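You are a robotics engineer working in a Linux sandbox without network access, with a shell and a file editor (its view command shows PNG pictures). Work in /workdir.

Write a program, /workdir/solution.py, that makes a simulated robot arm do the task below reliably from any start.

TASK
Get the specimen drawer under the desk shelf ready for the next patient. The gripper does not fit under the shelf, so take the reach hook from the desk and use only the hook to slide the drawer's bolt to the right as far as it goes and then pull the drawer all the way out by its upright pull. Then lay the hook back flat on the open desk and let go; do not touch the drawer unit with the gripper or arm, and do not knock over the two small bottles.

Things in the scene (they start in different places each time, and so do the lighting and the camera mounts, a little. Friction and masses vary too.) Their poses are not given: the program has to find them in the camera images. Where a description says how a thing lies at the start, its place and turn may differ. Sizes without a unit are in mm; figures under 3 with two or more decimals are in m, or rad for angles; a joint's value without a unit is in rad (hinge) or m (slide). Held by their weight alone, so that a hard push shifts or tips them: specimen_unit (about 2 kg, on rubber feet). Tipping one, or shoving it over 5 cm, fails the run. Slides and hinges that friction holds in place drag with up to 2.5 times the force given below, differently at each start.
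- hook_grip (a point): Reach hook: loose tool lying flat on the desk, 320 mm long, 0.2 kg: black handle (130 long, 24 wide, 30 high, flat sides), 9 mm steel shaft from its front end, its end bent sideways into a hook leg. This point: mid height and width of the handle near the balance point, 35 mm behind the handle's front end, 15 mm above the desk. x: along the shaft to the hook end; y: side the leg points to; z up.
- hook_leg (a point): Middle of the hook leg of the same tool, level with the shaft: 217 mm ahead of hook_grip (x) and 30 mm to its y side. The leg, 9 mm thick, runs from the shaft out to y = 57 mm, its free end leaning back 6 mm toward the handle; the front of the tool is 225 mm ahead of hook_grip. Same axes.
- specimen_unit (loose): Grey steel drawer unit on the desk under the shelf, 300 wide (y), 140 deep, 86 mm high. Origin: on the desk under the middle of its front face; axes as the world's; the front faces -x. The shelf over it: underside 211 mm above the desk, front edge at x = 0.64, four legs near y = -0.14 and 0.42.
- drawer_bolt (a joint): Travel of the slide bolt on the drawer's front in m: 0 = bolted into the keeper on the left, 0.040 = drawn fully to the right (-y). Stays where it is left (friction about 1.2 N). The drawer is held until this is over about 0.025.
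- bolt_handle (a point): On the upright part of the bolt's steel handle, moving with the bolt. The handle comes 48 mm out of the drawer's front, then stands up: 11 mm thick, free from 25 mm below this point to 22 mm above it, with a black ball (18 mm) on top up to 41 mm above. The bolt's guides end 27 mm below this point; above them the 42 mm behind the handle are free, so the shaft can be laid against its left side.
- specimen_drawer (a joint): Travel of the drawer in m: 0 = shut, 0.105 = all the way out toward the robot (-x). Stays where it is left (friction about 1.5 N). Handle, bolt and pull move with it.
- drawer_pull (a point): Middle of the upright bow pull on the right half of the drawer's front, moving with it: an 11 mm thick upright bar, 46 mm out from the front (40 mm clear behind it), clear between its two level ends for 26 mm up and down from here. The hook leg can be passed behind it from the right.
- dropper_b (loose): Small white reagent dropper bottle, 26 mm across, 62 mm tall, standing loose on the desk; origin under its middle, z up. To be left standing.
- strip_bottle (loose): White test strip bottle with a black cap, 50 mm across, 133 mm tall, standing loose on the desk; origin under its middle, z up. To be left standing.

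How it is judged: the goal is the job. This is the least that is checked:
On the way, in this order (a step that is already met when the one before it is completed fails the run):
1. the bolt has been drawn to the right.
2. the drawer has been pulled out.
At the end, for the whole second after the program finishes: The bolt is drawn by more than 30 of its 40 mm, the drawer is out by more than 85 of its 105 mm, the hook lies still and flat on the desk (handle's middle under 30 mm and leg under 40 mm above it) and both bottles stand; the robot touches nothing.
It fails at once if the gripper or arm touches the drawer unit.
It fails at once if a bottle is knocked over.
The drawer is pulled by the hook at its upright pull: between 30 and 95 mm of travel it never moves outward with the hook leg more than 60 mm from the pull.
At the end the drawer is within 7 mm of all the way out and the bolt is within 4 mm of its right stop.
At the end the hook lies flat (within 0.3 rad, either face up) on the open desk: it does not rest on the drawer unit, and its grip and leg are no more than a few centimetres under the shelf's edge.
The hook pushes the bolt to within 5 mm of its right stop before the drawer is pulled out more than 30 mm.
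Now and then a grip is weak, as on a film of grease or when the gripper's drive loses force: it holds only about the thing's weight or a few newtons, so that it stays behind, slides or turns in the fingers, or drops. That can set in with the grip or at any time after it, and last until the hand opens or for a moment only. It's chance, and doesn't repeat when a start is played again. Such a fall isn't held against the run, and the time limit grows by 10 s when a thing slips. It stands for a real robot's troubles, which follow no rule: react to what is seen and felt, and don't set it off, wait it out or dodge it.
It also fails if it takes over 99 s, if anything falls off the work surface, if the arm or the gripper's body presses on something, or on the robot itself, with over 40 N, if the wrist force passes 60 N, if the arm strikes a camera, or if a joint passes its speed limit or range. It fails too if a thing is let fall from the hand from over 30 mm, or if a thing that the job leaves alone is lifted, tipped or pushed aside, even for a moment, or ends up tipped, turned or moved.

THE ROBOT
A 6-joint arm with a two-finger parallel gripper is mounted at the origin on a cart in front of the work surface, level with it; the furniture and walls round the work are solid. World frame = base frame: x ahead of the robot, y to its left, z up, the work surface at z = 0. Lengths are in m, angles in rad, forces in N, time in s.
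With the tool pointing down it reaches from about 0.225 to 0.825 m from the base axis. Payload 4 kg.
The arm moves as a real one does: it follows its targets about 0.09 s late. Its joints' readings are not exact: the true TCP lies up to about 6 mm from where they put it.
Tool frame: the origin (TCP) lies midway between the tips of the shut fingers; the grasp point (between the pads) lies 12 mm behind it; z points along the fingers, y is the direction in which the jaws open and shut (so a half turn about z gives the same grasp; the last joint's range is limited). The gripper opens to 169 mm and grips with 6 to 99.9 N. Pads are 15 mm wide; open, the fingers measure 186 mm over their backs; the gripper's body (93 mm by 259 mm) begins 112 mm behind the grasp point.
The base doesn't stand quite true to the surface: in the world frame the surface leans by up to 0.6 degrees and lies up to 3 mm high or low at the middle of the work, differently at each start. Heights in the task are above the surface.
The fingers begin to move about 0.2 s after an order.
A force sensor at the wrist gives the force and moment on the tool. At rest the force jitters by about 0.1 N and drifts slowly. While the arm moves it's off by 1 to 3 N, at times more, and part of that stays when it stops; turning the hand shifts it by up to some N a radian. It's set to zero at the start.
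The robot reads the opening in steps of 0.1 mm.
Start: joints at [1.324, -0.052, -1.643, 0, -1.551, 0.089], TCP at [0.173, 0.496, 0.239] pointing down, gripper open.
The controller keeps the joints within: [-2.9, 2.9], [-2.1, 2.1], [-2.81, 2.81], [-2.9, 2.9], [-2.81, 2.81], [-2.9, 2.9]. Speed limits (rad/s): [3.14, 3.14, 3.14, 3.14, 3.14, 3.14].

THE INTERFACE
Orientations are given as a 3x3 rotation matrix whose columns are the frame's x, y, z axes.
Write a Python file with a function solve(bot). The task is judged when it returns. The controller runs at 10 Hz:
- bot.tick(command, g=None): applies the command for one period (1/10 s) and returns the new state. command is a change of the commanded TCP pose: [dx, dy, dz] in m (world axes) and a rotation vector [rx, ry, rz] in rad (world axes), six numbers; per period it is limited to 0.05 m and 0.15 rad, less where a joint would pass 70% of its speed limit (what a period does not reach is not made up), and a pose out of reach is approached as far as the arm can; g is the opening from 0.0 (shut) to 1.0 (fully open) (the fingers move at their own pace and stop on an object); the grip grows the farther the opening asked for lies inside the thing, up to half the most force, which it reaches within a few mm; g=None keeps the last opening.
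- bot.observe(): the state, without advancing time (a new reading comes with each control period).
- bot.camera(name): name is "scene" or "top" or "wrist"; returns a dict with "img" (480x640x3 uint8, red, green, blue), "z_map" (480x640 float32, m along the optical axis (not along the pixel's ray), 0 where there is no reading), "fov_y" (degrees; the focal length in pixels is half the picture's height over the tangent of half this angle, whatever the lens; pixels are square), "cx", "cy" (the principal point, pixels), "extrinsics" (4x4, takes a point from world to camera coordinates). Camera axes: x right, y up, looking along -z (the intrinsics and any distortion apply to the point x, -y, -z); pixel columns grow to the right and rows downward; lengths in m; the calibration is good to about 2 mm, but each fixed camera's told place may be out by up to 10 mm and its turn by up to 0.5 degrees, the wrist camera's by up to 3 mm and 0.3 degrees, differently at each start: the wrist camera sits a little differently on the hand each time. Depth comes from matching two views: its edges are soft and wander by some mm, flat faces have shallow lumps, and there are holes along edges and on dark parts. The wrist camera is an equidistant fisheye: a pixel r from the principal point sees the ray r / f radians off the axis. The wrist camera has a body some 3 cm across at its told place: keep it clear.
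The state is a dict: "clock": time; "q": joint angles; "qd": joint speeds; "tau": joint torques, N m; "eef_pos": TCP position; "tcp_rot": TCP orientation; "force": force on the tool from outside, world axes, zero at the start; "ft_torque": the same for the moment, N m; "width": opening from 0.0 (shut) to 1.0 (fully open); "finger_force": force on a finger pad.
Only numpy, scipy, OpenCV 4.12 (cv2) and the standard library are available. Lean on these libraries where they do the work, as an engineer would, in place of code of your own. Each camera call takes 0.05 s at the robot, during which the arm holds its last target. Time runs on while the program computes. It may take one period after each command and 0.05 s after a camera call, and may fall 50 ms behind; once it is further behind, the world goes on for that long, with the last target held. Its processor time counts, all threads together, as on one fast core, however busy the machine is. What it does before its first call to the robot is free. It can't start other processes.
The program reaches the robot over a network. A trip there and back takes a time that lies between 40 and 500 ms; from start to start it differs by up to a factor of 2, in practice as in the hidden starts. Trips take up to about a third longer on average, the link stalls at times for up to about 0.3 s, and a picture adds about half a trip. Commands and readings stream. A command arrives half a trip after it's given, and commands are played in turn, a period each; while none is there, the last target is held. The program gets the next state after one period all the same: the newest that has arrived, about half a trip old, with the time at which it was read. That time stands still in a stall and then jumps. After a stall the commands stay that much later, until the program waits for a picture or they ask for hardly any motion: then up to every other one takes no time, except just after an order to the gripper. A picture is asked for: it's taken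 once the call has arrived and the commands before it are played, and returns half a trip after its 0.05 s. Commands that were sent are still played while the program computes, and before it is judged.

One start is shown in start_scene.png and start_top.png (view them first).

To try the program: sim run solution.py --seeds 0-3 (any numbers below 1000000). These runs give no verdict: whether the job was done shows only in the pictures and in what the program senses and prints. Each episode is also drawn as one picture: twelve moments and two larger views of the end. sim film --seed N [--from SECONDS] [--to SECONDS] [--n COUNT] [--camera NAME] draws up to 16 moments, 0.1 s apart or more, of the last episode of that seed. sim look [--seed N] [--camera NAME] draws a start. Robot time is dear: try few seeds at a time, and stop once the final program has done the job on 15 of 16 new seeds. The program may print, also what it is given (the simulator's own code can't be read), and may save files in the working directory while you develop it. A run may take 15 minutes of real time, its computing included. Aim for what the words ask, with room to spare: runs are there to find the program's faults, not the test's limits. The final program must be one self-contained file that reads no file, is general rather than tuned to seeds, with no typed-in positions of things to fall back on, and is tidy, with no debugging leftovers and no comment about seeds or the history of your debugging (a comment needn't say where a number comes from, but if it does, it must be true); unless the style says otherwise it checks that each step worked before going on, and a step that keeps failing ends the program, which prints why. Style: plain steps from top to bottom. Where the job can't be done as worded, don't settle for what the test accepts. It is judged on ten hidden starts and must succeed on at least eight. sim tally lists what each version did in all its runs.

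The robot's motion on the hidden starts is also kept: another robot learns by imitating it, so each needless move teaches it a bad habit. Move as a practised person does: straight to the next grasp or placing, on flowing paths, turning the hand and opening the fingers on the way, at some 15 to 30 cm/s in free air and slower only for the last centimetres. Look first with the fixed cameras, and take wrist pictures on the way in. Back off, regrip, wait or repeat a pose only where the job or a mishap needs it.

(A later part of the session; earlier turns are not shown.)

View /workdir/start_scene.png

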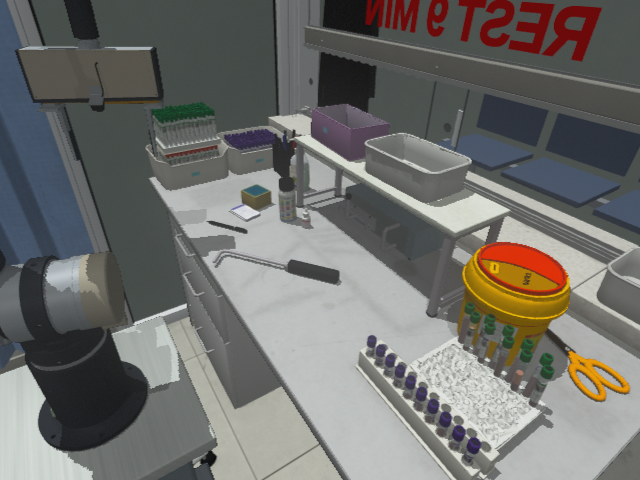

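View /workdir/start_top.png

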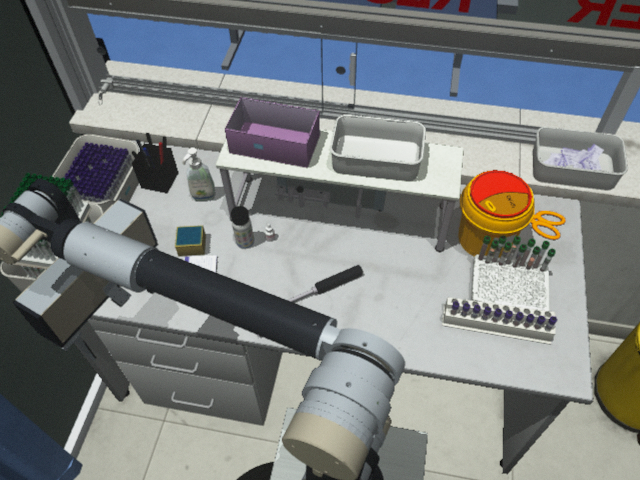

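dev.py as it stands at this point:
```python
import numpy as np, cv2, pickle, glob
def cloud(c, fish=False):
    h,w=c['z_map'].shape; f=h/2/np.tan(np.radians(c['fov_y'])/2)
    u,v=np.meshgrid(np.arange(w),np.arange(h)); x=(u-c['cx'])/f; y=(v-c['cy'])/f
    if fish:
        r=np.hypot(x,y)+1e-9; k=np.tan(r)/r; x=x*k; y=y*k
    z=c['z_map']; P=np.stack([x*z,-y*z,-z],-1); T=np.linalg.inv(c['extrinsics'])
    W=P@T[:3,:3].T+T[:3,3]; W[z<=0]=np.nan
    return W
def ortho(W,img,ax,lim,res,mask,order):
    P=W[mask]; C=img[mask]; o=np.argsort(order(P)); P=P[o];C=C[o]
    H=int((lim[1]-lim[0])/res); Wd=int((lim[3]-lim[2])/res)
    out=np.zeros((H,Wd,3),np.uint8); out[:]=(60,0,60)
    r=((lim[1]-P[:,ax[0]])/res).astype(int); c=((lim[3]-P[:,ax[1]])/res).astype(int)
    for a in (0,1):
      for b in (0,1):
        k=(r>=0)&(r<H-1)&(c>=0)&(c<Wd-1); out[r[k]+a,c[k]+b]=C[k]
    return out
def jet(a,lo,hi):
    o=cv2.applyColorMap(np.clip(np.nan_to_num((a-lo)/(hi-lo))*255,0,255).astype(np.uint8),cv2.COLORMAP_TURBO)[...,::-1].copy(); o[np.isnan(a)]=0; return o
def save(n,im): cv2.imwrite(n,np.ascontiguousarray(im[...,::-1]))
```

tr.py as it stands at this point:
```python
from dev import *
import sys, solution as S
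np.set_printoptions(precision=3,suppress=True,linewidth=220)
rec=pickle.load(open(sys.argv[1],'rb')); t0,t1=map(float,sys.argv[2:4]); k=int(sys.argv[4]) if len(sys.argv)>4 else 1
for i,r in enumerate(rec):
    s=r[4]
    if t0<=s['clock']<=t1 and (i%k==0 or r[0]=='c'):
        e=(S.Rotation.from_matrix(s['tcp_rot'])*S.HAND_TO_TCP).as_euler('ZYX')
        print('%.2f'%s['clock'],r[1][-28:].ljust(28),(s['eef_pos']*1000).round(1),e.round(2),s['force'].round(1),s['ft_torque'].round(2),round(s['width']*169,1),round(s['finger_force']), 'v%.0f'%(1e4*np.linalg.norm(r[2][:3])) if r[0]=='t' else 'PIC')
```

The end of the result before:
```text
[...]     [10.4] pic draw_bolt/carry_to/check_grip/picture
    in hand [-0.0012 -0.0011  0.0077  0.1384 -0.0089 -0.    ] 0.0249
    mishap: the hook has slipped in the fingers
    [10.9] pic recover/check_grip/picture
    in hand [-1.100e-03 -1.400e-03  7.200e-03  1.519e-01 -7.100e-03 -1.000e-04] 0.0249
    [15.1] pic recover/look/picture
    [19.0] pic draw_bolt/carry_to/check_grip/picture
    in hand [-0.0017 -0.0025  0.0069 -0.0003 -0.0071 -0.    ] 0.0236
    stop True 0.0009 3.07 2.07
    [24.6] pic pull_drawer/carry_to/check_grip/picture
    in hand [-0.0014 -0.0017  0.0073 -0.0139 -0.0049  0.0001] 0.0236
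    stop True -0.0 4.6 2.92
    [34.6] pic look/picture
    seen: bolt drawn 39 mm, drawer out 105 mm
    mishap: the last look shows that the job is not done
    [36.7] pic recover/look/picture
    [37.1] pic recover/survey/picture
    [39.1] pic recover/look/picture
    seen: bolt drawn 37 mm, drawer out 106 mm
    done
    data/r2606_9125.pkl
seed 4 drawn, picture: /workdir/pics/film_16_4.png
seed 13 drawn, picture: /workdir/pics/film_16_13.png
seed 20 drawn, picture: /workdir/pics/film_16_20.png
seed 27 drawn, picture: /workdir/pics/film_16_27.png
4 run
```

View /workdir/pics/film_16_13.png

```bash
cd /workdir; cat > pv.py <<'E'
from dev import *
import sys
ims=[]
for f in sys.argv[1:]:
    for r in pickle.load(open(f,'rb')):
        if r[0]=='c' and r[2]=='wrist':
            ims.append(cv2.putText(cv2.resize(r[3]['img'][:380],(480,285),interpolation=cv2.INTER_AREA),'%s %.1f'%(f[5:10],r[4]['clock']),(5,275),0,.6,(255,255,0),2))
while len(ims)%4: ims.append(ims[0]*0)
save('a.png',np.vstack([np.hstack(ims[k:k+4]) for k in range(0,len(ims),4)]))
E
python3 pv.py data/r260[4567]*; python3 tr.py data/r2604_9270.pkl 3 21 2;  python3 tr.py data/r2607_1478.pkl 3 14 1
```

View /workdir/a.png

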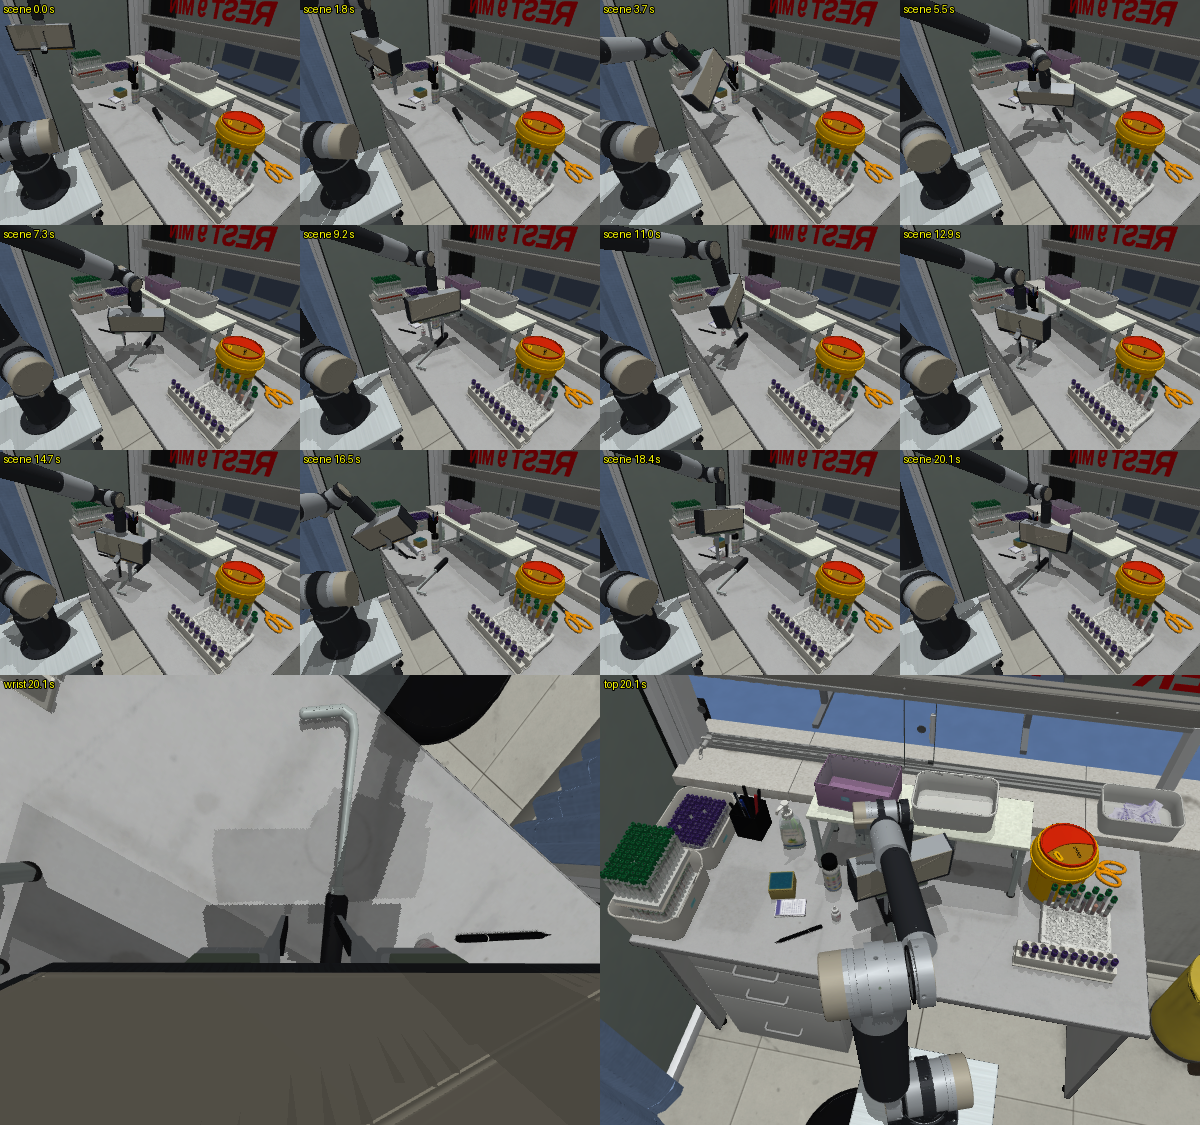

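```text
3.28 look/picture                 [442.1 158.5 141.6] [-1.   -0.36  0.49] [0.4 0.2 0. ] [ 0.01  0.94 -0.01] 169.0 0 PIC
3.62 pick_up/move/tick            [442.  159.6 141.3] [-0.99 -0.36  0.49] [0.5 0.2 0.2] [ 0.01  0.95 -0.02] 169.0 0 v22
3.83 pick_up/move/tick            [441.7 159.4 139.5] [-0.99 -0.36  0.49] [ 0.3 -0.7 -0.3] [-0.06  0.97 -0.07] 169.0 0 v65
4.02 pick_up/move/tick            [440.4 161.3 134.7] [-1.06 -0.31  0.46] [ 0.  -0.1  0. ] [ 0.03  0.87 -0.  ] 169.0 0 v69
4.22 pick_up/move/tick            [439.  162.  122.7] [-1.23 -0.19  0.39] [ 0.1  2.2 -0.8] [0.17 0.78 0.03] 169.0 0 v74
4.42 pick_up/move/tick            [437.5 161.9 111.1] [-1.4  -0.08  0.33] [ 1.  -1.2  1.4] [-0.1   0.53  0.12] 169.0 0 v166
4.60 pick_up/move/tick            [438.6 162.9  99.3] [-1.56  0.03  0.26] [-0.6 -0.3  0.6] [-0.05  0.55 -0.02] 169.0 0 v191
4.82 pick_up/move/tick            [463.2 164.4  84.5] [-1.77  0.18  0.18] [ 0.2 -0.4  0.7] [-0.21  0.37 -0.03] 168.9 0 v176
5.03 pick_up/move/tick            [500.  164.6  70. ] [-1.98  0.32  0.1 ] [ 0.8 -0.3  0.4] [-0.39  0.34 -0.02] 168.6 0 v90
5.22 pick_up/move/tick            [531.7 164.3  56.7] [-2.16  0.43  0.04] [ 0.8 -0.  -0.9] [-0.56  0.48 -0.02] 168.3 0 v70
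5.41 pick_up/move/tick            [551.  166.8  46.4] [-2.24  0.49  0.01] [ 0.9 -1.1 -0.5] [-0.67  0.47 -0.06] 168.1 0 v63
5.58 pick_up/move/tick            [556.2 171.7  35.9] [-2.25  0.5   0.01] [ 0.8 -0.   0.3] [-0.63  0.51 -0.03] 168.1 0 v17
5.81 pick_up/move/tick            [559.  178.1  21.6] [-2.25  0.5   0.  ] [ 0.5  0.1 -0.2] [-0.64  0.54 -0.01] 168.1 0 v5
6.00 pick_up/move/tick            [560.3 181.5  16. ] [-2.25  0.5   0.  ] [ 0.8  0.1 -0.1] [-0.63  0.51  0.  ] 168.1 0 v48
6.22 pick_up/move/tick            [561.5 181.7  16.4] [-2.25  0.5   0.  ] [ 0.7 -0.4  0.1] [-0.66  0.5  -0.01] 168.1 0 v70
6.39 pick_up/move/tick            [559.5 181.3  18.2] [-2.25  0.5   0.01] [ 1.4 -0.1  0.4] [-0.62  0.47 -0.02] 167.8 0 v70
6.61 pick_up/move/tick            [544.6 184.1  17.5] [-2.23  0.49  0.01] [ 1.1 -0.5  0.1] [-0.65  0.37 -0.06] 166.0 0 v70
6.78 pick_up/move/tick            [531.6 186.1  17.1] [-2.22  0.47  0.  ] [ 1.8 -0.9  0.1] [-0.63  0.37 -0.05] 162.5 0 v70
7.01 pick_up/move/tick            [514.3 185.9  15.3] [-2.19  0.42  0.  ] [ 2.2 -1.3  0.1] [-0.59  0.25 -0.07] 153.9 0 v68
7.20 pick_up/move/tick            [500.9 184.   15. ] [-2.14  0.36  0.  ] [ 1.  -0.6  0.5] [-0.56  0.29 -0.05] 142.0 0 v47
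7.42 pick_up/move/tick            [486.3 181.5  14.7] [-2.06  0.26 -0.  ] [ 0.8 -1.9  0.8] [-0.51  0.17 -0.05] 122.3 0 v10
8.03 pick_up/picture              [473.5 174.   12.9] [-1.85  0.    0.  ] [ 1.1 -0.  -0.2] [-0.06 -0.02 -0.05] 36.7 1 PIC
8.27 recover/look/move/tick       [473.9 173.4  13. ] [-1.85  0.    0.  ] [ 1.   0.1 -0.2] [ 0.01 -0.01 -0.03] 36.0 1 v8
8.47 recover/look/move/tick       [474.1 172.8  13.1] [-1.85  0.    0.  ] [ 0.9  0.3 -0.1] [ 0.01  0.02 -0.03] 36.0 0 v85
8.64 recover/look/move/tick       [473.9 172.4  14.1] [-1.85 -0.   -0.  ] [ 1.3  0.2 -0.5] [-0.01 -0.   -0.03] 51.4 0 v122
8.87 recover/look/move/tick       [474.  172.1  30. ] [-1.85 -0.   -0.  ] [ 0.4 -0.2 -0.4] [-0.02 -0.   -0.02] 55.0 0 v127
9.08 recover/look/move/tick       [475.9 166.6  55.6] [-1.78 -0.01  0.02] [0.7 0.1 0.1] [ 0.03  0.03 -0.04] 55.0 0 v129
9.27 recover/look/move/tick       [478.9 157.9  78.9] [-1.6  -0.05  0.07] [ 1.   0.2 -0.4] [ 0.08  0.06 -0.03] 55.0 0 v129
9.47 recover/look/move/tick       [477.9 145.3 101.1] [-1.36 -0.1   0.12] [1.3 0.7 0.5] [ 0.11  0.22 -0.03] 55.0 0 v90
9.68 recover/look/move/tick       [478.9 132.5 124. ] [-1.11 -0.14  0.19] [ 0.9  0.5 -0.2] [ 0.09  0.38 -0.03] 55.0 0 v9
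10.29 recover/look/picture         [480.3 120.3 140.8] [-0.92 -0.19  0.24] [0.6 0.5 0.1] [ 0.    0.5  -0.02] 55.0 0 PIC
10.54 pick_up/move/tick            [480.1 121.  140.2] [-0.92 -0.19  0.24] [0.5 0.3 0.3] [ 0.    0.51 -0.02] 55.0 0 v33
10.76 pick_up/move/tick            [479.6 121.9 139.7] [-0.91 -0.18  0.24] [ 0.7  0.4 -0.3] [-0.03  0.49 -0.04] 55.0 0 v98
10.88 pick_up/move/tick            [477.5 122.8 137.5] [-0.88 -0.18  0.23] [0.8 0.7 0.4] [-0.01  0.46 -0.03] 55.0 0 v104
11.14 pick_up/move/tick            [463.3 124.1 124.9] [-0.65 -0.16  0.19] [ 1.3  0.2 -0.2] [-0.1   0.38 -0.03] 55.0 0 v104
11.33 pick_up/move/tick            [448.  122.9 110.4] [-0.44 -0.13  0.15] [ 1.3 -1.1  1. ] [-0.31  0.26 -0.12] 55.0 0 v104
11.55 pick_up/move/tick            [431.6 124.4  96.1] [-0.18 -0.1   0.11] [0.5 0.4 0.4] [-0.15  0.2  -0.02] 55.0 0 v103
11.72 pick_up/move/tick            [418.4 125.7  84.9] [ 0.03 -0.07  0.08] [ 0.2  0.2 -0.5] [-0.16  0.15 -0.01] 55.0 0 v79
11.93 pick_up/move/tick            [404.4 128.1  73. ] [ 0.27 -0.05  0.04] [1.  0.2 0.1] [-0.09  0.07 -0.01] 55.0 0 v70
12.15 pick_up/move/tick            [391.  130.2  57.5] [ 0.46 -0.02  0.01] [-0.3  0.7 -0. ] [-0.03  0.08  0.01] 55.0 0 v69
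12.35 pick_up/move/tick            [389.8 129.6  43.4] [ 0.49 -0.02  0.  ] [ 0.3  0.7 -0.1] [-0.03  0.03 -0.01] 55.0 0 v35
12.53 pick_up/move/tick            [390.  129.3  31.2] [ 0.49 -0.02 -0.  ] [0.8 0.2 0.2] [-0.03  0.03 -0.  ] 55.0 0 v1
12.71 pick_up/wait_for/tick        [390.1 129.2  21.6] [ 0.49 -0.02 -0.  ] [ 0.5  0.5 -0.3] [-0.01  0.02 -0.01] 55.0 0 v0
12.94 pick_up/wait_for/tick        [390.3 129.3  19.2] [ 0.49 -0.02 -0.  ] [0.3 0.3 0.3] [-0.02  0.03 -0.01] 55.0 0 v0
13.15 pick_up/wait_for/tick        [390.4 129.3  19.2] [ 0.49 -0.02 -0.  ] [0.3 0.2 0.4] [-0.03  0.03 -0.  ] 43.0 0 v0
13.35 pick_up/wait_for/tick        [390.4 129.3  19.2] [ 0.49 -0.02 -0.  ] [0.4 0.5 0.2] [0.07 0.06 0.08] 6.0 47 v0
13.51 recover/let_go/wait_for/tick [390.3 129.3  19.1] [ 0.49 -0.02 -0.  ] [0.4 0.6 0.5] [0.09 0.03 0.07] 6.0 47 v0
13.67 recover/let_go/wait_for/tick [390.3 129.3  19.1] [ 0.49 -0.02 -0.  ] [0.4 0.8 0.7] [0.1  0.03 0.07] 6.0 47 v0
13.95 recover/let_go/wait_for/tick [390.3 129.2  19.1] [ 0.49 -0.02 -0.  ] [-0.   0.3  0.1] [-0.03  0.04 -0.  ] 16.2 0 v0
14.13 recover/look/move/tick       [390.2 129.2  19. ] [ 0.49 -0.02 -0.  ] [0.2 0.2 0.1] [-0.03  0.03 -0.  ] 52.2 0 v8
14.35 recover/look/move/tick       [390.2 129.2  19. ] [ 0.49 -0.02 -0.  ] [0.2 0.2 0.3] [-0.02  0.03 -0.01] 55.0 0 v85
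14.56 recover/look/move/tick       [389.6 128.9  19.5] [ 0.49 -0.02 -0.  ] [ 1.1  0.7 -0.3] [-0.01 -0.01 -0.01] 55.0 0 v130
14.72 recover/look/move/tick       [388.2 128.1  30.2] [ 0.49 -0.02 -0.  ] [ 0.2  0.6 -0.6] [-0.03  0.02 -0.01] 55.0 0 v171
14.96 recover/look/move/tick       [390.  133.5  61.8] [ 0.52 -0.05 -0.04] [ 2.4 -0.2  0.5] [-0.03 -0.02 -0.  ] 55.0 0 v179
15.15 recover/look/move/tick       [381.3 150.8  87.3] [ 0.64 -0.13 -0.16] [0.3 0.1 0.6] [ 0.09  0.31 -0.01] 55.0 0 v145
15.30 recover/look/move/tick       [375.4 164.8 103.1] [ 0.74 -0.2  -0.25] [0.7 0.5 0.5] [0.14 0.5  0.02] 55.0 0 v26
15.95 recover/look/picture         [359.9 201.2 139.7] [ 0.99 -0.36 -0.49] [-0.3  0.3 -0.3] [ 0.01  0.94 -0.  ] 55.0 0 PIC
16.22 pick_up/move/tick            [359.7 200.6 138.7] [ 0.99 -0.36 -0.49] [-0.   0.2 -0.5] [0.02 0.96 0.  ] 55.0 0 v11
16.41 pick_up/move/tick            [359.7 200.  137.6] [ 0.98 -0.36 -0.49] [ 0.1  0.2 -0.1] [0.02 0.94 0.01] 55.0 0 v32
16.62 pick_up/move/tick            [361.3 199.2 136.4] [ 0.9  -0.35 -0.48] [-0.2 -0.1 -0.4] [ 0.05  0.92 -0.01] 55.0 0 v34
16.80 pick_up/move/tick            [366.  199.1 133.7] [ 0.72 -0.33 -0.46] [ 0.8  0.3 -0.4] [ 0.22  0.86 -0.04] 55.0 0 v34
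17.01 pick_up/move/tick            [372.7 200.5 130.2] [ 0.47 -0.31 -0.42] [-0.   0.7 -0.1] [ 0.42  0.73 -0.02] 55.0 0 v34
17.22 pick_up/move/tick            [378.6 200.2 126.7] [ 0.21 -0.28 -0.39] [-0.5  0.6  0.7] [ 0.53  0.58 -0.03] 55.0 0 v34
17.42 pick_up/move/tick            [384.5 200.  123.3] [-0.03 -0.26 -0.35] [0.4 0.7 0.3] [ 0.61  0.39 -0.01] 55.0 0 v34
17.61 pick_up/move/tick            [390.2 199.8 120. ] [-0.27 -0.24 -0.32] [ 1.   1.  -0.1] [ 0.63  0.21 -0.02] 55.0 0 v34
17.75 pick_up/move/tick            [394.3 199.5 117.5] [-0.44 -0.22 -0.3 ] [ 0.8 -0.2  0.2] [ 0.62  0.09 -0.02] 55.0 0 v34
18.01 pick_up/move/tick            [401.9 199.2 113. ] [-0.76 -0.19 -0.25] [0.7 0.6 0.3] [ 0.52 -0.09 -0.03] 55.0 0 v34
18.19 pick_up/move/tick            [407.  198.7 110. ] [-0.99 -0.16 -0.22] [ 1.9 -0.2 -0.3] [ 0.44 -0.21 -0.03] 55.0 0 v34
18.41 pick_up/move/tick            [412.6 196.9 106.7] [-1.23 -0.14 -0.19] [1.6 1.4 0.4] [ 0.32 -0.23 -0.03] 55.0 0 v34
18.62 pick_up/move/tick            [419.7 197.5 103.5] [-1.48 -0.12 -0.16] [ 1.5  0.3 -0.2] [ 0.22 -0.29 -0.03] 55.0 0 v47
18.79 pick_up/move/tick            [425.2 197.5 101. ] [-1.7  -0.09 -0.12] [ 1.5 -0.3  0.9] [ 0.11 -0.25 -0.02] 55.0 0 v148
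19.00 pick_up/move/tick            [432.7 197.3  96.8] [-1.96 -0.07 -0.09] [ 0.6 -0.8  0.5] [ 0.01 -0.12 -0.03] 55.0 0 v186
19.19 pick_up/move/tick            [450.7 198.7  87.6] [-2.19 -0.04 -0.06] [ 0.2 -0.   1.4] [-0.07 -0.06 -0.03] 55.0 0 v106
19.41 pick_up/move/tick            [483.1 193.8  66.1] [-2.44 -0.01 -0.03] [-0.4  4.7  0.2] [ 0.31  0.04 -0.03] 55.0 0 v70
19.62 pick_up/move/tick            [513.6 166.8  47. ] [-2.55  0.01 -0.05] [ 1.9 -1.5 -0.7] [-0.27 -0.13 -0.03] 55.0 0 v68
19.81 pick_up/move/tick            [520.  166.   36.2] [-2.57  0.02 -0.05] [ 1.1 -0.4  0.3] [-0.09 -0.04 -0.02] 55.0 0 v29
3.08 look/picture                 [361.7  78.7 142.7] [ 1.21 -0.11 -0.28] [ 0.2  0.2 -0.1] [-0.01  0.51  0.  ] 169.0 0 PIC
3.31 pick_up/move/tick            [362.1  79.1 142.8] [ 1.21 -0.11 -0.28] [-0.1  0.1 -0. ] [-0.    0.51 -0.01] 169.0 0 v14
3.46 pick_up/move/tick            [362.1  79.3 142.8] [ 1.21 -0.11 -0.28] [ 0.3  0.1 -0.1] [-0.01  0.5   0.01] 169.0 0 v68
3.57 pick_up/move/tick            [362.2  79.9 142.5] [ 1.22 -0.11 -0.28] [ 0.5 -0.   0.6] [-0.03  0.49 -0.01] 169.0 0 v145
3.67 pick_up/move/tick            [362.8  79.8 139.9] [ 1.24 -0.11 -0.28] [-1.5  0.7 -0.6] [0.02 0.61 0.01] 169.0 0 v199
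3.74 pick_up/move/tick            [365.7  78.2 137.7] [ 1.26 -0.11 -0.27] [-2.2  1.2  0. ] [0.09 0.7  0.01] 168.8 0 v213
3.86 pick_up/move/tick            [376.9  71.9 129.9] [ 1.35 -0.09 -0.24] [-1.9  0.3  0.8] [-0.02  0.58 -0.  ] 167.6 0 v213
3.93 pick_up/move/tick            [387.3  65.8 121.6] [ 1.43 -0.08 -0.22] [ 1.4  0.9 -1.2] [-0.03  0.34  0.02] 165.5 0 v213
3.97 pick_up/move/tick            [391.9  62.3 117.7] [ 1.46 -0.08 -0.21] [-1.5 -0.7 -1.1] [-0.09  0.52  0.01] 165.0 0 v213
3.97 pick_up/move/tick            [391.9  62.3 117.7] [ 1.46 -0.08 -0.21] [-1.5 -0.7 -1.1] [-0.09  0.52  0.01] 165.0 0 v198
4.28 pick_up/move/tick            [437.7  36.2  86.4] [ 1.79 -0.04 -0.11] [ 6.8 -1.2 -2.8] [-0.28 -0.44 -0.  ] 152.8 0 v150
4.37 pick_up/move/tick            [442.3  34.3  81.8] [ 1.84 -0.04 -0.09] [-1.3  0.2 -0.1] [-0.12  0.25 -0.01] 148.7 0 v95
4.47 pick_up/move/tick            [457.8  26.3  71.5] [ 1.95 -0.03 -0.06] [ 0.1  0.4 -0.4] [-0.1   0.05  0.  ] 147.5 0 v73
4.58 pick_up/move/tick            [471.9  17.9  60.7] [ 2.05 -0.01 -0.03] [ 2.3  1.2 -0.5] [-0.04 -0.15  0.  ] 143.7 0 v70
4.66 pick_up/move/tick            [479.4  13.6  52.5] [ 2.11 -0.01 -0.02] [ 2.8 -0.1 -0.7] [-0.09 -0.12  0.02] 139.9 0 v70
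4.78 pick_up/move/tick            [483.9  10.9  43. ] [ 2.14 -0.   -0.  ] [ 1.3 -0.4 -0. ] [-0.03 -0.06  0.01] 136.9 0 v64
4.87 pick_up/move/tick            [485.7  10.2  38.2] [ 2.15 -0.   -0.  ] [0.8 0.5 0.8] [-0.03 -0.    0.  ] 135.5 0 v44
4.97 pick_up/move/tick            [487.8  10.   32. ] [ 2.15 -0.   -0.  ] [ 0.5 -0.1  0.2] [-0.02 -0.03 -0.  ] 135.0 0 v19
5.05 pick_up/move/tick            [487.4   9.7  26.7] [ 2.15 -0.   -0.  ] [ 0.6  0.4 -0.4] [-0.01 -0.01  0.01] 135.0 0 v3
5.17 pick_up/move/tick            [486.6   9.4  19.1] [ 2.15 -0.   -0.  ] [ 0.7  0.1 -0.6] [-0.02 -0.01  0.01] 135.0 0 v5
5.21 pick_up/move/tick            [486.4   9.4  17. ] [ 2.15 -0.   -0.  ] [ 0.9 -0.1 -0.5] [-0.02 -0.03  0.  ] 135.0 0 v20
5.36 pick_up/move/tick            [486.1   9.2  12.9] [ 2.15 -0.   -0.  ] [ 0.2  0.2 -0.3] [-0.02 -0.   -0.  ] 135.0 0 v30
5.46 pick_up/move/tick            [486.1   9.1  12.5] [ 2.15 -0.   -0.  ] [0.6 0.  0.2] [-0.02 -0.02  0.01] 135.0 0 v23
5.57 pick_up/move/tick            [485.1   8.7  11.7] [ 2.15 -0.    0.  ] [0.9 0.4 0. ] [-0.   -0.04  0.01] 135.0 0 v7
5.67 pick_up/move/tick            [483.    7.7  11.3] [ 2.15 -0.    0.  ] [ 0.7 -0.1  0.2] [-0.01 -0.02  0.  ] 130.3 0 v0
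6.10 pick_up/picture              [479.1   4.9  12.2] [ 2.15 -0.   -0.  ] [ 1.   0.3 -0.3] [ 0.01 -0.09  0.01] 40.3 0 PIC
6.22 pick_up/move/tick            [479.1   4.7  12.3] [ 2.15 -0.   -0.  ] [ 0.9  0.4 -0.3] [ 0.05 -0.05  0.01] 36.4 0 v5
6.32 pick_up/move/tick            [479.1   4.6  12.3] [ 2.15 -0.   -0.  ] [ 0.7  0.2 -0.5] [ 0.08 -0.02  0.01] 36.1 0 v22
6.42 pick_up/move/tick            [479.1   4.5  12.3] [ 2.15 -0.   -0.  ] [ 0.6  0.3 -0.7] [ 0.07 -0.05  0.  ] 36.0 0 v48
6.52 pick_up/move/tick            [479.    4.5  12.3] [ 2.16 -0.   -0.  ] [0.7 0.  0.3] [-0.02 -0.06  0.  ] 36.0 0 v61
6.61 pick_up/move/tick            [478.8   4.4  11.7] [ 2.17 -0.    0.  ] [ 0.4 -0.2 -0.1] [-0.03 -0.01  0.  ] 36.0 0 v49
6.72 pick_up/move/tick            [481.9   4.7  11.6] [ 2.23 -0.    0.  ] [ 0.1  0.  -0.3] [-0.03  0.   -0.  ] 36.0 0 v23
6.82 pick_up/move/tick            [487.    5.6  11.7] [ 2.3 -0.   0. ] [-0.1  0.4 -0.7] [-0.04  0.1   0.01] 36.0 0 v5
6.91 pick_up/move/tick            [491.    6.3  11.6] [ 2.37 -0.    0.01] [0.8 0.1 0.1] [-0.06  0.07  0.  ] 36.0 0 v0
7.02 pick_up/tick                 [493.9   7.3  11.6] [ 2.41 -0.    0.01] [ 0.3 -0.2 -0. ] [-0.04  0.11  0.01] 36.0 0 v0
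7.10 pick_up/wait_for/tick        [495.8   8.   11.8] [ 2.42 -0.    0.  ] [ 0.  -0.4 -0.2] [-0.03  0.08  0.  ] 36.0 0 v0
7.22 pick_up/wait_for/tick        [497.4   9.1  12.1] [2.42 0.   0.  ] [ 0.2 -0.4 -0.3] [-0.04  0.07  0.  ] 36.0 0 v0
7.32 pick_up/wait_for/tick        [498.1   9.7  12.2] [2.42 0.   0.  ] [ 0.4 -0.3 -0. ] [-0.04  0.07 -0.  ] 36.0 0 v0
7.42 pick_up/wait_for/tick        [498.5  10.1  12.2] [2.42 0.   0.  ] [ 0.  -0.4 -0.2] [-0.07  0.1  -0.01] 25.7 0 v0
7.53 pick_up/wait_for/tick        [499.2  10.5  12.3] [ 2.42  0.   -0.  ] [ 0.7 -0.4 -0.9] [-0.07  0.   -0.  ] 23.6 50 v0
7.62 draw_bolt/carry_to/move/tick [499.2  10.5  12.3] [ 2.42  0.   -0.  ] [ 0.6 -0.3 -1.3] [-0.06  0.01 -0.01] 23.6 50 v7
7.71 draw_bolt/carry_to/move/tick [499.2  10.6  12.3] [ 2.42  0.   -0.  ] [ 0.6 -0.4 -1.1] [-0.08  0.   -0.  ] 23.6 50 v33
7.76 draw_bolt/carry_to/move/tick [499.2  10.6  12.3] [ 2.42  0.   -0.  ] [ 0.8 -0.4 -1.6] [-0.08  0.01  0.  ] 23.6 50 v63
7.88 draw_bolt/carry_to/move/tick [499.2  10.6  12.3] [ 2.42  0.   -0.  ] [ 0.7 -0.1 -2.3] [-0.01  0.01  0.01] 23.6 50 v76
8.02 draw_bolt/carry_to/move/tick [498.8  10.7  14.6] [2.42 0.   0.  ] [ 0.5 -0.3 -3. ] [-0.01  0.02  0.01] 23.6 50 v90
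8.09 draw_bolt/carry_to/move/tick [498.5  11.4  18.8] [2.42 0.   0.  ] [ 0.4 -1.3 -3.1] [-0.06  0.02  0.  ] 23.6 50 v104
8.22 draw_bolt/carry_to/move/tick [498.2  16.4  27.4] [2.35 0.   0.  ] [ 1.2 -1.  -1.5] [-0.07 -0.01  0.02] 23.6 50 v107
8.30 draw_bolt/carry_to/move/tick [497.3  21.8  30.8] [ 2.29  0.   -0.  ] [ 0.9 -0.2 -1.2] [-0.06  0.02  0.02] 23.6 50 v107
8.41 draw_bolt/carry_to/move/tick [495.5  32.   34. ] [ 2.17  0.   -0.  ] [-0.9 -0.5 -2.2] [0.01 0.03 0.  ] 23.6 50 v107
8.53 draw_bolt/carry_to/move/tick [493.6  44.   36.9] [ 2.02  0.   -0.  ] [-0.9 -0.7 -2.7] [ 0.03  0.01 -0.  ] 23.6 50 v107
8.62 draw_bolt/carry_to/move/tick [491.8  53.5  38.8] [ 1.91  0.   -0.  ] [ 0.5 -0.7 -2.2] [ 0.04 -0.    0.  ] 23.6 50 v107
8.72 draw_bolt/carry_to/move/tick [489.5  64.5  40.9] [ 1.77  0.   -0.  ] [ 0.5  0.3 -2.1] [ 0.04  0.01 -0.  ] 23.6 50 v107
8.80 draw_bolt/carry_to/move/tick [487.6  72.1  42.1] [ 1.68  0.   -0.  ] [ 1.1  0.1 -1.9] [ 0.04 -0.   -0.  ] 23.6 50 v107
8.90 draw_bolt/carry_to/move/tick [485.2  82.2  43.7] [ 1.55  0.   -0.  ] [ 0.5  0.8 -2.3] [ 0.05 -0.   -0.01] 23.6 50 v107
9.00 draw_bolt/carry_to/move/tick [483.2  92.4  45.6] [ 1.42  0.   -0.  ] [ 0.6 -0.2 -2.6] [ 0.04 -0.02  0.  ] 23.6 50 v107
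9.07 draw_bolt/carry_to/move/tick [482.   99.3  47. ] [ 1.34  0.   -0.  ] [ 0.1  0.3 -1.7] [ 0.04 -0.01  0.  ] 23.6 50 v107
9.21 draw_bolt/carry_to/move/tick [480.  114.   49.8] [ 1.16 -0.   -0.  ] [ 0.2  0.3 -1.3] [ 0.04 -0.02 -0.01] 23.6 50 v107
9.32 draw_bolt/carry_to/move/tick [477.8 126.1  52.2] [ 1.02 -0.   -0.  ] [ 0.1  0.2 -1.3] [ 0.04 -0.02  0.  ] 23.6 50 v107
9.43 draw_bolt/carry_to/move/tick [475.7 136.3  54.1] [ 0.89 -0.   -0.  ] [ 0.3  0.8 -2.2] [ 0.03 -0.03 -0.  ] 23.6 50 v107
9.53 draw_bolt/carry_to/move/tick [473.7 146.6  56.3] [ 0.77 -0.   -0.  ] [ 0.5 -0.1 -2. ] [ 0.03 -0.03 -0.01] 23.6 50 v107
9.62 draw_bolt/carry_to/move/tick [472.  156.1  58.5] [ 0.65 -0.   -0.  ] [ 0.3 -0.2 -2.1] [ 0.02 -0.03  0.01] 23.6 50 v107
9.71 draw_bolt/carry_to/move/tick [470.3 165.7  61. ] [ 0.54 -0.01 -0.  ] [ 0.   0.1 -0.7] [ 0.01 -0.04 -0.01] 23.6 50 v100
9.82 draw_bolt/carry_to/move/tick [468.  177.9  63.6] [ 0.39 -0.01 -0.  ] [-0.1 -0.4 -2.1] [ 0.02 -0.03  0.  ] 23.6 50 v74
9.92 draw_bolt/carry_to/move/tick [466.  187.4  65.5] [ 0.28 -0.01 -0.  ] [-0.1 -0.3 -1.8] [ 0.02 -0.03 -0.  ] 23.6 50 v35
10.01 draw_bolt/carry_to/move/tick [464.  196.8  67.2] [ 0.17 -0.01  0.  ] [-0.1  0.2 -1.6] [ 0.02 -0.04 -0.02] 23.6 50 v8
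10.11 draw_bolt/carry_to/move/tick [462.2 205.3  68.7] [ 0.09 -0.01  0.  ] [-0.3  1.  -2.4] [ 0.08 -0.03 -0.02] 23.6 50 v0
10.50 /carry_to/check_grip/picture [459.7 210.3  69.2] [ 0.01 -0.   -0.  ] [-0.3  0.4 -2.2] [ 0.03 -0.02 -0.01] 23.6 50 PIC
10.59 bolt/drive_to_stop/move/tick [459.6 209.9  69. ] [ 0.01 -0.   -0.  ] [-0.1  0.5 -2.1] [ 0.01 -0.03 -0.01] 23.6 50 v7
10.69 bolt/drive_to_stop/move/tick [459.6 209.5  68.9] [ 0.01 -0.   -0.  ] [-0.   0.4 -2.1] [ 0.01 -0.05 -0.01] 23.6 50 v33
10.79 bolt/drive_to_stop/move/tick [459.6 209.2  68.8] [ 0.01 -0.   -0.  ] [-0.2  0.4 -2.3] [ 0.01 -0.03  0.  ] 23.6 50 v72
10.87 bolt/drive_to_stop/move/tick [460.1 209.1  68.7] [ 0.01 -0.   -0.  ] [-0.7  0.9 -2. ] [ 0.03 -0.01 -0.01] 23.6 50 v98
10.93 bolt/drive_to_stop/move/tick [461.1 208.6  68.7] [ 0.01  0.   -0.  ] [-0.1  0.9 -2.1] [ 0.01 -0.02 -0.01] 23.6 50 v105
11.08 bolt/drive_to_stop/move/tick [466.4 208.4  68.7] [ 0.01  0.   -0.  ] [-0.4  1.  -1.9] [ 0.02 -0.02 -0.  ] 23.6 50 v105
11.18 bolt/drive_to_stop/move/tick [475.1 208.4  68.7] [ 0.  0. -0.] [-0.4 -0.1 -2.3] [ 0.   -0.03 -0.  ] 23.6 50 v102
11.29 bolt/drive_to_stop/move/tick [486.6 208.4  68.7] [-0.  0. -0.] [-0.2  0.5 -2.3] [-0.01 -0.04 -0.01] 23.6 50 v82
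11.39 bolt/drive_to_stop/move/tick [498.4 209.   68.6] [-0. -0.  0.] [-0.7  0.8 -2.6] [ 0.   -0.03 -0.01] 23.6 50 v53
11.50 bolt/drive_to_stop/move/tick [510.1 209.1  68.6] [-0.01 -0.    0.  ] [ 1.5  1.  -2.7] [ 0.05 -0.13 -0.  ] 23.6 50 v46
11.58 bolt/drive_to_stop/move/tick [517.  208.1  68.5] [-0.01 -0.    0.  ] [ 0.4  0.8 -2.6] [ 0.02 -0.09 -0.  ] 23.6 50 v50
11.68 bolt/drive_to_stop/move/tick [522.7 205.8  68.4] [-0.01 -0.    0.  ] [ 0.7  0.9 -2.1] [ 0.03 -0.09 -0.01] 23.6 50 v50
11.80 bolt/drive_to_stop/move/tick [525.2 201.1  68.4] [-0.01  0.   -0.  ] [ 0.1  0.6 -1.9] [ 0.   -0.02 -0.02] 23.6 50 v50
11.89 bolt/drive_to_stop/move/tick [526.6 197.2  68.7] [-0.02  0.   -0.  ] [ 0.2  0.8 -1.5] [ 0.03 -0.13  0.  ] 23.6 50 v50
11.98 bolt/drive_to_stop/move/tick [526.8 192.8  68.9] [-0.02  0.    0.  ] [ 0.5  0.7 -1.8] [ 0.03 -0.08 -0.  ] 23.6 50 v50
12.10 bolt/drive_to_stop/move/tick [526.2 187.1  68.8] [-0.01  0.    0.  ] [ 0.4  1.9 -2. ] [ 0.38 -0.15  0.27] 23.6 50 v50
12.18 bolt/drive_to_stop/move/tick [525.8 182.9  68.7] [-0.01  0.    0.  ] [ 0.5  2.3 -1.8] [ 0.37 -0.15  0.26] 23.6 50 v48
12.30 bolt/drive_to_stop/move/tick [525.4 176.8  68.7] [-0.01  0.   -0.  ] [ 0.   1.9 -2.3] [ 0.36 -0.14  0.26] 23.6 50 v37
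12.38 bolt/drive_to_stop/move/tick [525.3 172.5  68.6] [-0.01  0.   -0.  ] [ 0.4  1.6 -1.3] [ 0.36 -0.13  0.25] 23.6 50 v21
12.44 bolt/drive_to_stop/move/tick [525.3 169.6  68.6] [-0.01  0.   -0.  ] [-0.1  2.  -2.2] [ 0.36 -0.11  0.26] 23.6 50 v9
12.60 bolt/drive_to_stop/move/tick [525.4 162.7  68.5] [-0.01  0.   -0.  ] [-0.   1.9 -2.1] [ 0.3  -0.07  0.24] 23.6 50 v6
12.68 bolt/drive_to_stop/move/tick [525.4 160.4  68.5] [-0.02  0.    0.  ] [ 0.4  1.8 -2.1] [ 0.3  -0.04  0.24] 23.6 50 v6
12.78 bolt/drive_to_stop/move/tick [525.4 159.   68.5] [-0.02  0.    0.  ] [-0.   1.7 -1.8] [ 0.31 -0.02  0.24] 23.6 50 v6
12.89 bolt/drive_to_stop/move/tick [525.5 158.2  68.5] [-0.02  0.    0.  ] [-0.1  2.1 -2. ] [ 0.32 -0.02  0.22] 23.6 50 v6
13.00 bolt/drive_to_stop/move/tick [525.5 157.6  68.4] [-0.02  0.    0.  ] [-0.2  1.9 -1.8] [ 0.32 -0.01  0.23] 23.6 50 v6
13.07 bolt/drive_to_stop/move/tick [525.5 157.2  68.4] [-0.02  0.    0.  ] [-0.2  1.9 -2. ] [ 0.33 -0.    0.23] 23.6 50 v6
13.20 bolt/drive_to_stop/move/tick [525.5 156.4  68.4] [-0.02  0.    0.  ] [-0.1  2.2 -1.8] [ 0.34 -0.01  0.26] 23.6 50 v6
13.29 bolt/drive_to_stop/move/tick [525.6 156.   68.5] [-0.01  0.    0.  ] [-0.3  3.  -2.1] [0.5  0.05 0.35] 23.6 50 v6
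13.38 bolt/drive_to_stop/move/tick [525.6 155.5  68.5] [-0.01  0.    0.  ] [-0.7  3.5 -1.9] [0.64 0.08 0.45] 23.6 50 v6
13.47 bolt/drive_to_stop/move/tick [525.6 155.1  68.5] [-0.01  0.    0.  ] [-0.4  3.9 -2. ] [0.79 0.11 0.56] 23.8 50 v6
13.58 ll_drawer/carry_to/move/tick [525.6 154.6  68.5] [-0.01  0.    0.  ] [-0.7  4.7 -2. ] [0.96 0.15 0.7 ] 23.8 50 v5
13.68 ll_drawer/carry_to/move/tick [525.6 154.1  68.5] [-0.01  0.    0.  ] [-1.   5.5 -2. ] [1.13 0.19 0.83] 23.8 51 v21
13.79 ll_drawer/carry_to/move/tick [525.6 153.5  68.5] [-0.01  0.    0.  ] [-1.   5.6 -2.2] [1.31 0.24 0.97] 23.8 51 v43
13.89 ll_drawer/carry_to/move/tick [525.6 153.4  68.5] [-0.01  0.    0.  ] [-0.8  5.9 -2. ] [1.33 0.23 0.99] 23.8 51 v79
14.00 ll_drawer/carry_to/move/tick [525.5 154.1  68.5] [-0.01  0.    0.  ] [ 0.1  5.  -2.1] [ 1.12 -0.03  0.86] 23.8 51 v119
```

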